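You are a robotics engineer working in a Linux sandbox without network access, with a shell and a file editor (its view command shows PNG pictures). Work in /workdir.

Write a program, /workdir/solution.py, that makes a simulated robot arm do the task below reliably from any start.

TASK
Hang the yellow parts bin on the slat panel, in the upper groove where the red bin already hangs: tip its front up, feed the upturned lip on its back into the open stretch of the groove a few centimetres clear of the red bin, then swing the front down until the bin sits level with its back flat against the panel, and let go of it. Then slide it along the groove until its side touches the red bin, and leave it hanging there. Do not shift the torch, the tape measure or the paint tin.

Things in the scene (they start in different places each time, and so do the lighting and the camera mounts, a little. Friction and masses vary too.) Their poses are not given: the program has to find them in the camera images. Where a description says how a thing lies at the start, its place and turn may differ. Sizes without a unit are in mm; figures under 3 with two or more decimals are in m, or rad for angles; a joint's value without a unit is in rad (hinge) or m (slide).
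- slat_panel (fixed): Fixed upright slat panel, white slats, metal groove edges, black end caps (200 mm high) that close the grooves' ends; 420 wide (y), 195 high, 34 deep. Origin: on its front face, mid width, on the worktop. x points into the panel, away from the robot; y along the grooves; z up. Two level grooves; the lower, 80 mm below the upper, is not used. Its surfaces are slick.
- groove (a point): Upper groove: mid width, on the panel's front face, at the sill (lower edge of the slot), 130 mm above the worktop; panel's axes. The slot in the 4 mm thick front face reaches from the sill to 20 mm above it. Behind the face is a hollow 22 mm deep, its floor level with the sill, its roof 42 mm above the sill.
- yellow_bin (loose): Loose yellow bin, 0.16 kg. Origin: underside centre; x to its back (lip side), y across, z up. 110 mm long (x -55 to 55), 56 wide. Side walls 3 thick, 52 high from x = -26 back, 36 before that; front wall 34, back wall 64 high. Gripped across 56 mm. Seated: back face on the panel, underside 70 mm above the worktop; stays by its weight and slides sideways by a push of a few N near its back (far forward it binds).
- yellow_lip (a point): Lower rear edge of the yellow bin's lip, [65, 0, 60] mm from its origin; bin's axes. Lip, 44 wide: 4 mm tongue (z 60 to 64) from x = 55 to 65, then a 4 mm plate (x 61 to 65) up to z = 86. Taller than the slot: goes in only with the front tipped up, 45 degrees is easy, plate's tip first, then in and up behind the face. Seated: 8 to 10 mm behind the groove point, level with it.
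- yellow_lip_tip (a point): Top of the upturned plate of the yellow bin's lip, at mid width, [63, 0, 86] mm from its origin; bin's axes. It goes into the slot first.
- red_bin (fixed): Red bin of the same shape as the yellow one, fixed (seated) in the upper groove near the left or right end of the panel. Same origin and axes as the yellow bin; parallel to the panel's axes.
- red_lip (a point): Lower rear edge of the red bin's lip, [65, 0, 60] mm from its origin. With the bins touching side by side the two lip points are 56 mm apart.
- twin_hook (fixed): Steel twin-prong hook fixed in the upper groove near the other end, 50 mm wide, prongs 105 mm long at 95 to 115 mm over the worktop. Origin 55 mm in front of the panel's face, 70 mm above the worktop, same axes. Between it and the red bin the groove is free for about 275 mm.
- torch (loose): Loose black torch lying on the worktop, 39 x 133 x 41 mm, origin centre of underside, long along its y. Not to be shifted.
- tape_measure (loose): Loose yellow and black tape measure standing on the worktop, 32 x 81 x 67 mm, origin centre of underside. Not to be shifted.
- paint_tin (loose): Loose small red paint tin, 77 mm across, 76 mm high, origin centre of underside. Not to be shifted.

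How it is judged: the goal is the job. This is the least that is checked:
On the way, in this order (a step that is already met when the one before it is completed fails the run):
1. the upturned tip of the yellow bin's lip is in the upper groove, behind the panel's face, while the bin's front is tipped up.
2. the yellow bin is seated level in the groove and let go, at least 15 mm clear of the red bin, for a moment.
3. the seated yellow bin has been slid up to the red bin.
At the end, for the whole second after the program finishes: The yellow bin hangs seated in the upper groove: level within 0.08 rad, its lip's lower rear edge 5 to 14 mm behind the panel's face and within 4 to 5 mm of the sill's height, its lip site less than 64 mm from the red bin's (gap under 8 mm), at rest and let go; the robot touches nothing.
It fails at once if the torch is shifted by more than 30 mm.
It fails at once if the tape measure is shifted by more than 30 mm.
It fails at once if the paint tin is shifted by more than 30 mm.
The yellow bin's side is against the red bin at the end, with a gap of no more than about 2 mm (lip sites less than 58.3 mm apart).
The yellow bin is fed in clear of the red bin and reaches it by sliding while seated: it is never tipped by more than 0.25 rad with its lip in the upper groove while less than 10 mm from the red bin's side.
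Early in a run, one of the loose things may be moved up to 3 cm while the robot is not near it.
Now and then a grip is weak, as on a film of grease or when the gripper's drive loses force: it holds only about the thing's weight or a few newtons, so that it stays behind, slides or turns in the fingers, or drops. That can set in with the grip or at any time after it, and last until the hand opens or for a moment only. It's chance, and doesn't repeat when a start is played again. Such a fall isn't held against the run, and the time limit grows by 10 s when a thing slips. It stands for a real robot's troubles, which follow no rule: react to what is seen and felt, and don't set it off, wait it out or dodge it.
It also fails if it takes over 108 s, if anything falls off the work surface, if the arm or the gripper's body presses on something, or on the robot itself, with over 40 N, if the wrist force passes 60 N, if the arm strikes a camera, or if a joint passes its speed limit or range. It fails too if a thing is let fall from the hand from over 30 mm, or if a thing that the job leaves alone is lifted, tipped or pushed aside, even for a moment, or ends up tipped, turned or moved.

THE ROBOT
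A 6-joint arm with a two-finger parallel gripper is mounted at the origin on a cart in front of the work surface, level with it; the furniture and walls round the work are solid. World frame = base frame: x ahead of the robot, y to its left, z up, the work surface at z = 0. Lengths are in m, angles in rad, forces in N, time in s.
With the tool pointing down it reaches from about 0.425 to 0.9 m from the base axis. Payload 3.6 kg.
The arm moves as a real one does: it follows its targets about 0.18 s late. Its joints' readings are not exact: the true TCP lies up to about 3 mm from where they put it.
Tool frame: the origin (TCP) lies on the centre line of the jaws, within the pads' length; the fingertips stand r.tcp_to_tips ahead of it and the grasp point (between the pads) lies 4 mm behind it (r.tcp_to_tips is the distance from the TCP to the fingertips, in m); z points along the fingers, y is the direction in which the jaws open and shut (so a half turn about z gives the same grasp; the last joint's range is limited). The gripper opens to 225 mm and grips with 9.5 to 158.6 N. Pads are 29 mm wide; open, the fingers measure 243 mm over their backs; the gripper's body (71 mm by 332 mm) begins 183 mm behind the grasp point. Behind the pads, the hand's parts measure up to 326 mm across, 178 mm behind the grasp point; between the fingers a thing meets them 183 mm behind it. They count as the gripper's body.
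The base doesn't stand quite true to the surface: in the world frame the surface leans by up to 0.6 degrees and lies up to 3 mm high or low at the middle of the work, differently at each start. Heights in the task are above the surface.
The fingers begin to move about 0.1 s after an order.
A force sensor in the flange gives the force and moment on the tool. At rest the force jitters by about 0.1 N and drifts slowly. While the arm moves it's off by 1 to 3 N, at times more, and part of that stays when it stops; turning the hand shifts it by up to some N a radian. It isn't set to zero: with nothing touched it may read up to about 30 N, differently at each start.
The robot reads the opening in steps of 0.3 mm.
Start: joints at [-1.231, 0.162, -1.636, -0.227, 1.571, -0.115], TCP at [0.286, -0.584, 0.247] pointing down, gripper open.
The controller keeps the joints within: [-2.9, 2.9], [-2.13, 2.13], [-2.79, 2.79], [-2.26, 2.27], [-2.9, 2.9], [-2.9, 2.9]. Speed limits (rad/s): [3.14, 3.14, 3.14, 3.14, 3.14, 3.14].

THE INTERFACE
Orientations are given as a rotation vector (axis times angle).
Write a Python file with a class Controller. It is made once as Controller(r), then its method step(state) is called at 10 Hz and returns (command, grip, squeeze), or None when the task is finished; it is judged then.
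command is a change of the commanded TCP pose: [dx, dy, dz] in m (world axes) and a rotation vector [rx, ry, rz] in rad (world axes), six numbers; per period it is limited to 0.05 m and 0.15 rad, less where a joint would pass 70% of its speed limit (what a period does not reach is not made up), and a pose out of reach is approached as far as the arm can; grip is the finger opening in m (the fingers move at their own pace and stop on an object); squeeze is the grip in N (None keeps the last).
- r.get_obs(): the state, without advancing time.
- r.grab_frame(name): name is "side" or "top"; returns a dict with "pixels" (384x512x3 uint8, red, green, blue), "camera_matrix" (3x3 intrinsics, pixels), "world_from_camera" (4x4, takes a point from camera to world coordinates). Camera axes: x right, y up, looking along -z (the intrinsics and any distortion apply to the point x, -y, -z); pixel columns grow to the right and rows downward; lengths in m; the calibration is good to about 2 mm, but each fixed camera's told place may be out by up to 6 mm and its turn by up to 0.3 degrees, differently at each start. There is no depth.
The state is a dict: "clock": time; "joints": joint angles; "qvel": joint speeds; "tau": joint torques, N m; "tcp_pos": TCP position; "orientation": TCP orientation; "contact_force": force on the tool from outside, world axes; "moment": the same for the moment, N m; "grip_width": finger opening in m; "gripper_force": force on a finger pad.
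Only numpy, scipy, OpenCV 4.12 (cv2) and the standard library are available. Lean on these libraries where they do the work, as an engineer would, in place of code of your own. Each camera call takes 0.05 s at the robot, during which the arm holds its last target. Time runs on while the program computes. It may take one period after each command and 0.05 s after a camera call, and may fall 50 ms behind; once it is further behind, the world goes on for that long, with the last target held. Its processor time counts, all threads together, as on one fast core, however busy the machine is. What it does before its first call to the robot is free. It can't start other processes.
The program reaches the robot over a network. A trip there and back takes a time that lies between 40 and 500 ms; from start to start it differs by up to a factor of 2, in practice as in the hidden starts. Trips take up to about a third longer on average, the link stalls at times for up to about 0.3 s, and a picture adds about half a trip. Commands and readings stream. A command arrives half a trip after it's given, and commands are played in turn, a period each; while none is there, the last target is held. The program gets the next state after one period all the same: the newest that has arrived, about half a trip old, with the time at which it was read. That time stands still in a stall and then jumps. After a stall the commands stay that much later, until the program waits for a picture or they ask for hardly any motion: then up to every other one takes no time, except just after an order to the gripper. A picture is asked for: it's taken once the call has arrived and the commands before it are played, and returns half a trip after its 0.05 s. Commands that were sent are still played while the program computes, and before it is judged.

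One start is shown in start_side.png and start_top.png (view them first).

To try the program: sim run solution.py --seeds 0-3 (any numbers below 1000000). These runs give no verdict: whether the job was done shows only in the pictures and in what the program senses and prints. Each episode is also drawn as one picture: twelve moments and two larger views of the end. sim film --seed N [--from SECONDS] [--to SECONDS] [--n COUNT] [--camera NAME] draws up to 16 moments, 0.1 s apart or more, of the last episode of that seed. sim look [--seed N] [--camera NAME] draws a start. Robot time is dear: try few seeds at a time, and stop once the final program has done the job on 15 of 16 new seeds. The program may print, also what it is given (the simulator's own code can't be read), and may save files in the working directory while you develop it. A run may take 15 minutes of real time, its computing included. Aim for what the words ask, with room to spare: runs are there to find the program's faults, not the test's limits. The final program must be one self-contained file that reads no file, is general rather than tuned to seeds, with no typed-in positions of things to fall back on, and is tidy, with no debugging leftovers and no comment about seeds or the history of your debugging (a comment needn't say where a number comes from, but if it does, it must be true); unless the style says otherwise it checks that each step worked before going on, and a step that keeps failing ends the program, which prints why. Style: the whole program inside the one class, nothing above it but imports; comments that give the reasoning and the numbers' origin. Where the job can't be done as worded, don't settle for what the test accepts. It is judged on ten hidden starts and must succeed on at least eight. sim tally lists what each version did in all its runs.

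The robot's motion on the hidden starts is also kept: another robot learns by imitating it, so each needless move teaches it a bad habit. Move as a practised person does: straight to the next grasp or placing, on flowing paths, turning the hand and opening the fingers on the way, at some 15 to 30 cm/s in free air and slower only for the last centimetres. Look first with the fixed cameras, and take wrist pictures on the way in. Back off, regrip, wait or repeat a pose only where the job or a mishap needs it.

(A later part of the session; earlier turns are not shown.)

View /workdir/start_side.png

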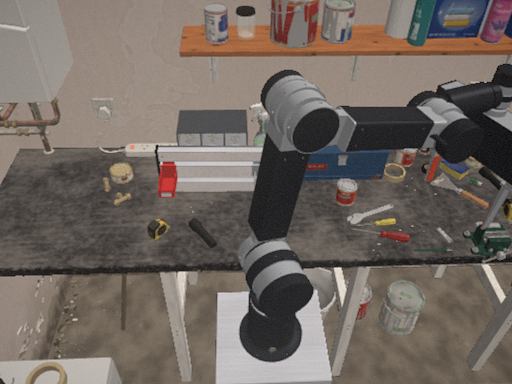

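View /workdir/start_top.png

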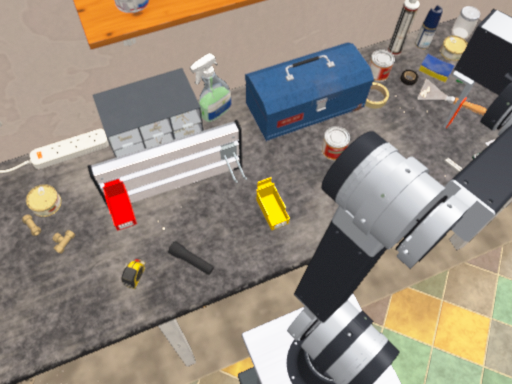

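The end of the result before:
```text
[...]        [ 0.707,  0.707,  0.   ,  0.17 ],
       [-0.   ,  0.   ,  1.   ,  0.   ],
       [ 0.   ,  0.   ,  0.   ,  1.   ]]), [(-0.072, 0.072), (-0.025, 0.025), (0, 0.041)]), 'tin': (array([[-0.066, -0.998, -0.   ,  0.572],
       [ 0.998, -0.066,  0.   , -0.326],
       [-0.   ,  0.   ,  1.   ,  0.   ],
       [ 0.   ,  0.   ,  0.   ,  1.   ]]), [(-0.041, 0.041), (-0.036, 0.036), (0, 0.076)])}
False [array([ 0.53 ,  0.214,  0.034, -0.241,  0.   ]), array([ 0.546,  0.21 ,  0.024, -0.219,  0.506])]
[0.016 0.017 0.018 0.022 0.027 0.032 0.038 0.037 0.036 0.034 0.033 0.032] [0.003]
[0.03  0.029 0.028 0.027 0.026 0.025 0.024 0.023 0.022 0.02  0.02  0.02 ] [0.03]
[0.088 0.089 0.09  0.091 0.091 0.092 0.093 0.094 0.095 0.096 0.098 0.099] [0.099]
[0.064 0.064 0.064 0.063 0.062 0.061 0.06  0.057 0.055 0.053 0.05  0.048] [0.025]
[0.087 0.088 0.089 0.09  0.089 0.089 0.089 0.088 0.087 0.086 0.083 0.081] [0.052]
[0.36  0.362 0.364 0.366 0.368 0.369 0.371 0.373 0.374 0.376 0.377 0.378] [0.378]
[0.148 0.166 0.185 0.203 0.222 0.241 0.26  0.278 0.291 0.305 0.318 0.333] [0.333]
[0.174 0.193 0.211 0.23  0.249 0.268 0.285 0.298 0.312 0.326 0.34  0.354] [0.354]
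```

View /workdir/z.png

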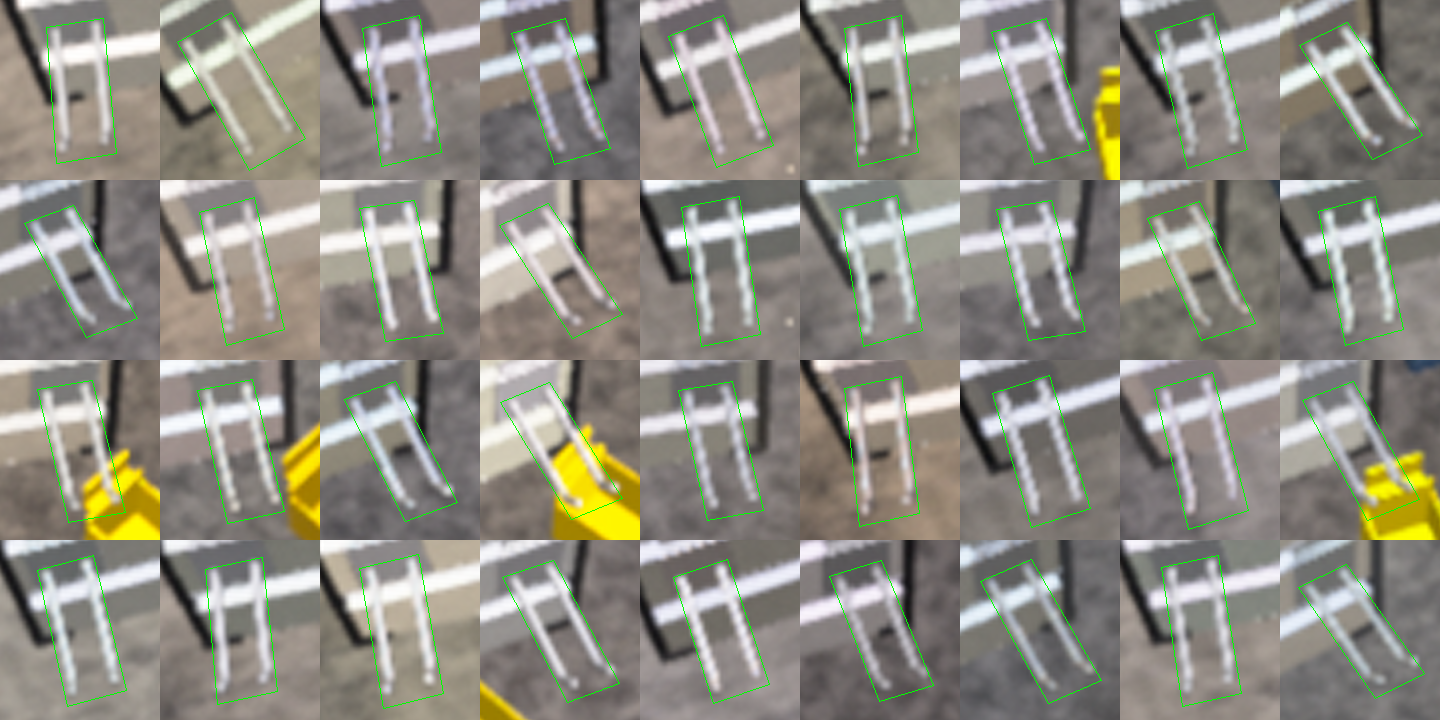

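```bash
cd /workdir; sim film --seed 22 --from 7.3 --to 12 --n 12 --camera top
```

```text
picture: /workdir/pics/part_0_22.png
```

View /workdir/pics/part_0_22.png

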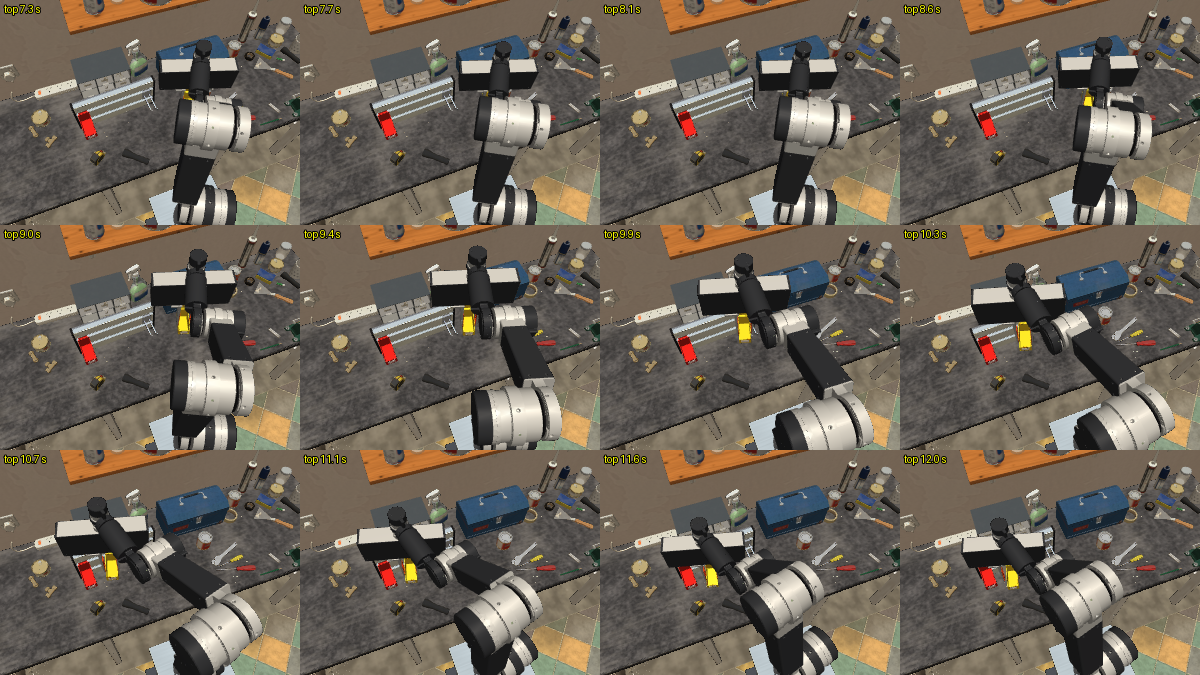

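```bash
cd /workdir; cat p_head.py p_const.py p_geo.py p_plan.py p_move.py > pr.py; cat >> pr.py <<'E'
Base=Controller
class Controller(Base):
    def note(s,*a):pass
    def run(s):
        last=None
        while s.state['clock']<9:
            v=s.look('side');b=s.blobs(v,'yellow',.03);v=s.look('top');b=s.blobs(v,'yellow',.03)[:1]+b[:1]
            b=np.array(b)[:,:2]
            if last is not None and b.shape==last.shape and abs(b-last).max()>.002: print(round(s.state['clock'],2),(b-last).round(3).tolist())
            last=b
            yield np.zeros(6)
E
sim run pr.py --seeds 22,29,7,0 | grep -v -e drawn -e peaks
```

```text
seed 22: ran (10.95 s)
  printed:
    2.03 [[-0.0, 0.0], [-0.011, 0.004]]
    3.2 [[-0.0, -0.0], [-0.006, 0.0]]
    5.59 [[-0.0, 0.0], [0.002, -0.0]]
    6.94 [[-0.0, 0.0], [0.018, -0.005]]
    8.08 [[0.0, -0.0], [-0.02, 0.005]]
seed 29: ran (11.07 s)
  printed:
    1.26 [[-0.0, -0.0], [-0.034, 0.0]]
    1.97 [[-0.0, 0.0], [0.037, -0.001]]
    3.43 [[-0.0, 0.0], [-0.006, 0.001]]
    4.16 [[-0.0, 0.0], [0.004, 0.001]]
    4.91 [[0.0, -0.0], [-0.024, 0.001]]
    5.65 [[0.0, 0.0], [0.024, -0.002]]
    7.12 [[0.0, -0.0], [-0.026, 0.003]]
    7.85 [[-0.0, -0.0], [-0.003, -0.001]]
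    8.59 [[0.0, 0.0], [0.035, -0.001]]
    9.49 [[0.0, 0.0], [-0.002, 0.001]]
seed 7: ran (10.83 s)
  printed:
    2.91 [[0.0, 0.0], [-0.004, -0.002]]
    5.3 [[0.0, 0.0], [0.004, 0.001]]
    6.08 [[-0.0, -0.0], [-0.002, -0.001]]
    6.84 [[0.0, 0.0], [0.005, 0.001]]
    7.64 [[0.0, 0.0], [-0.006, -0.001]]
    9.22 [[0.0, 0.0], [0.004, 0.001]]
seed 0: ran (10.62 s)
4 run
```

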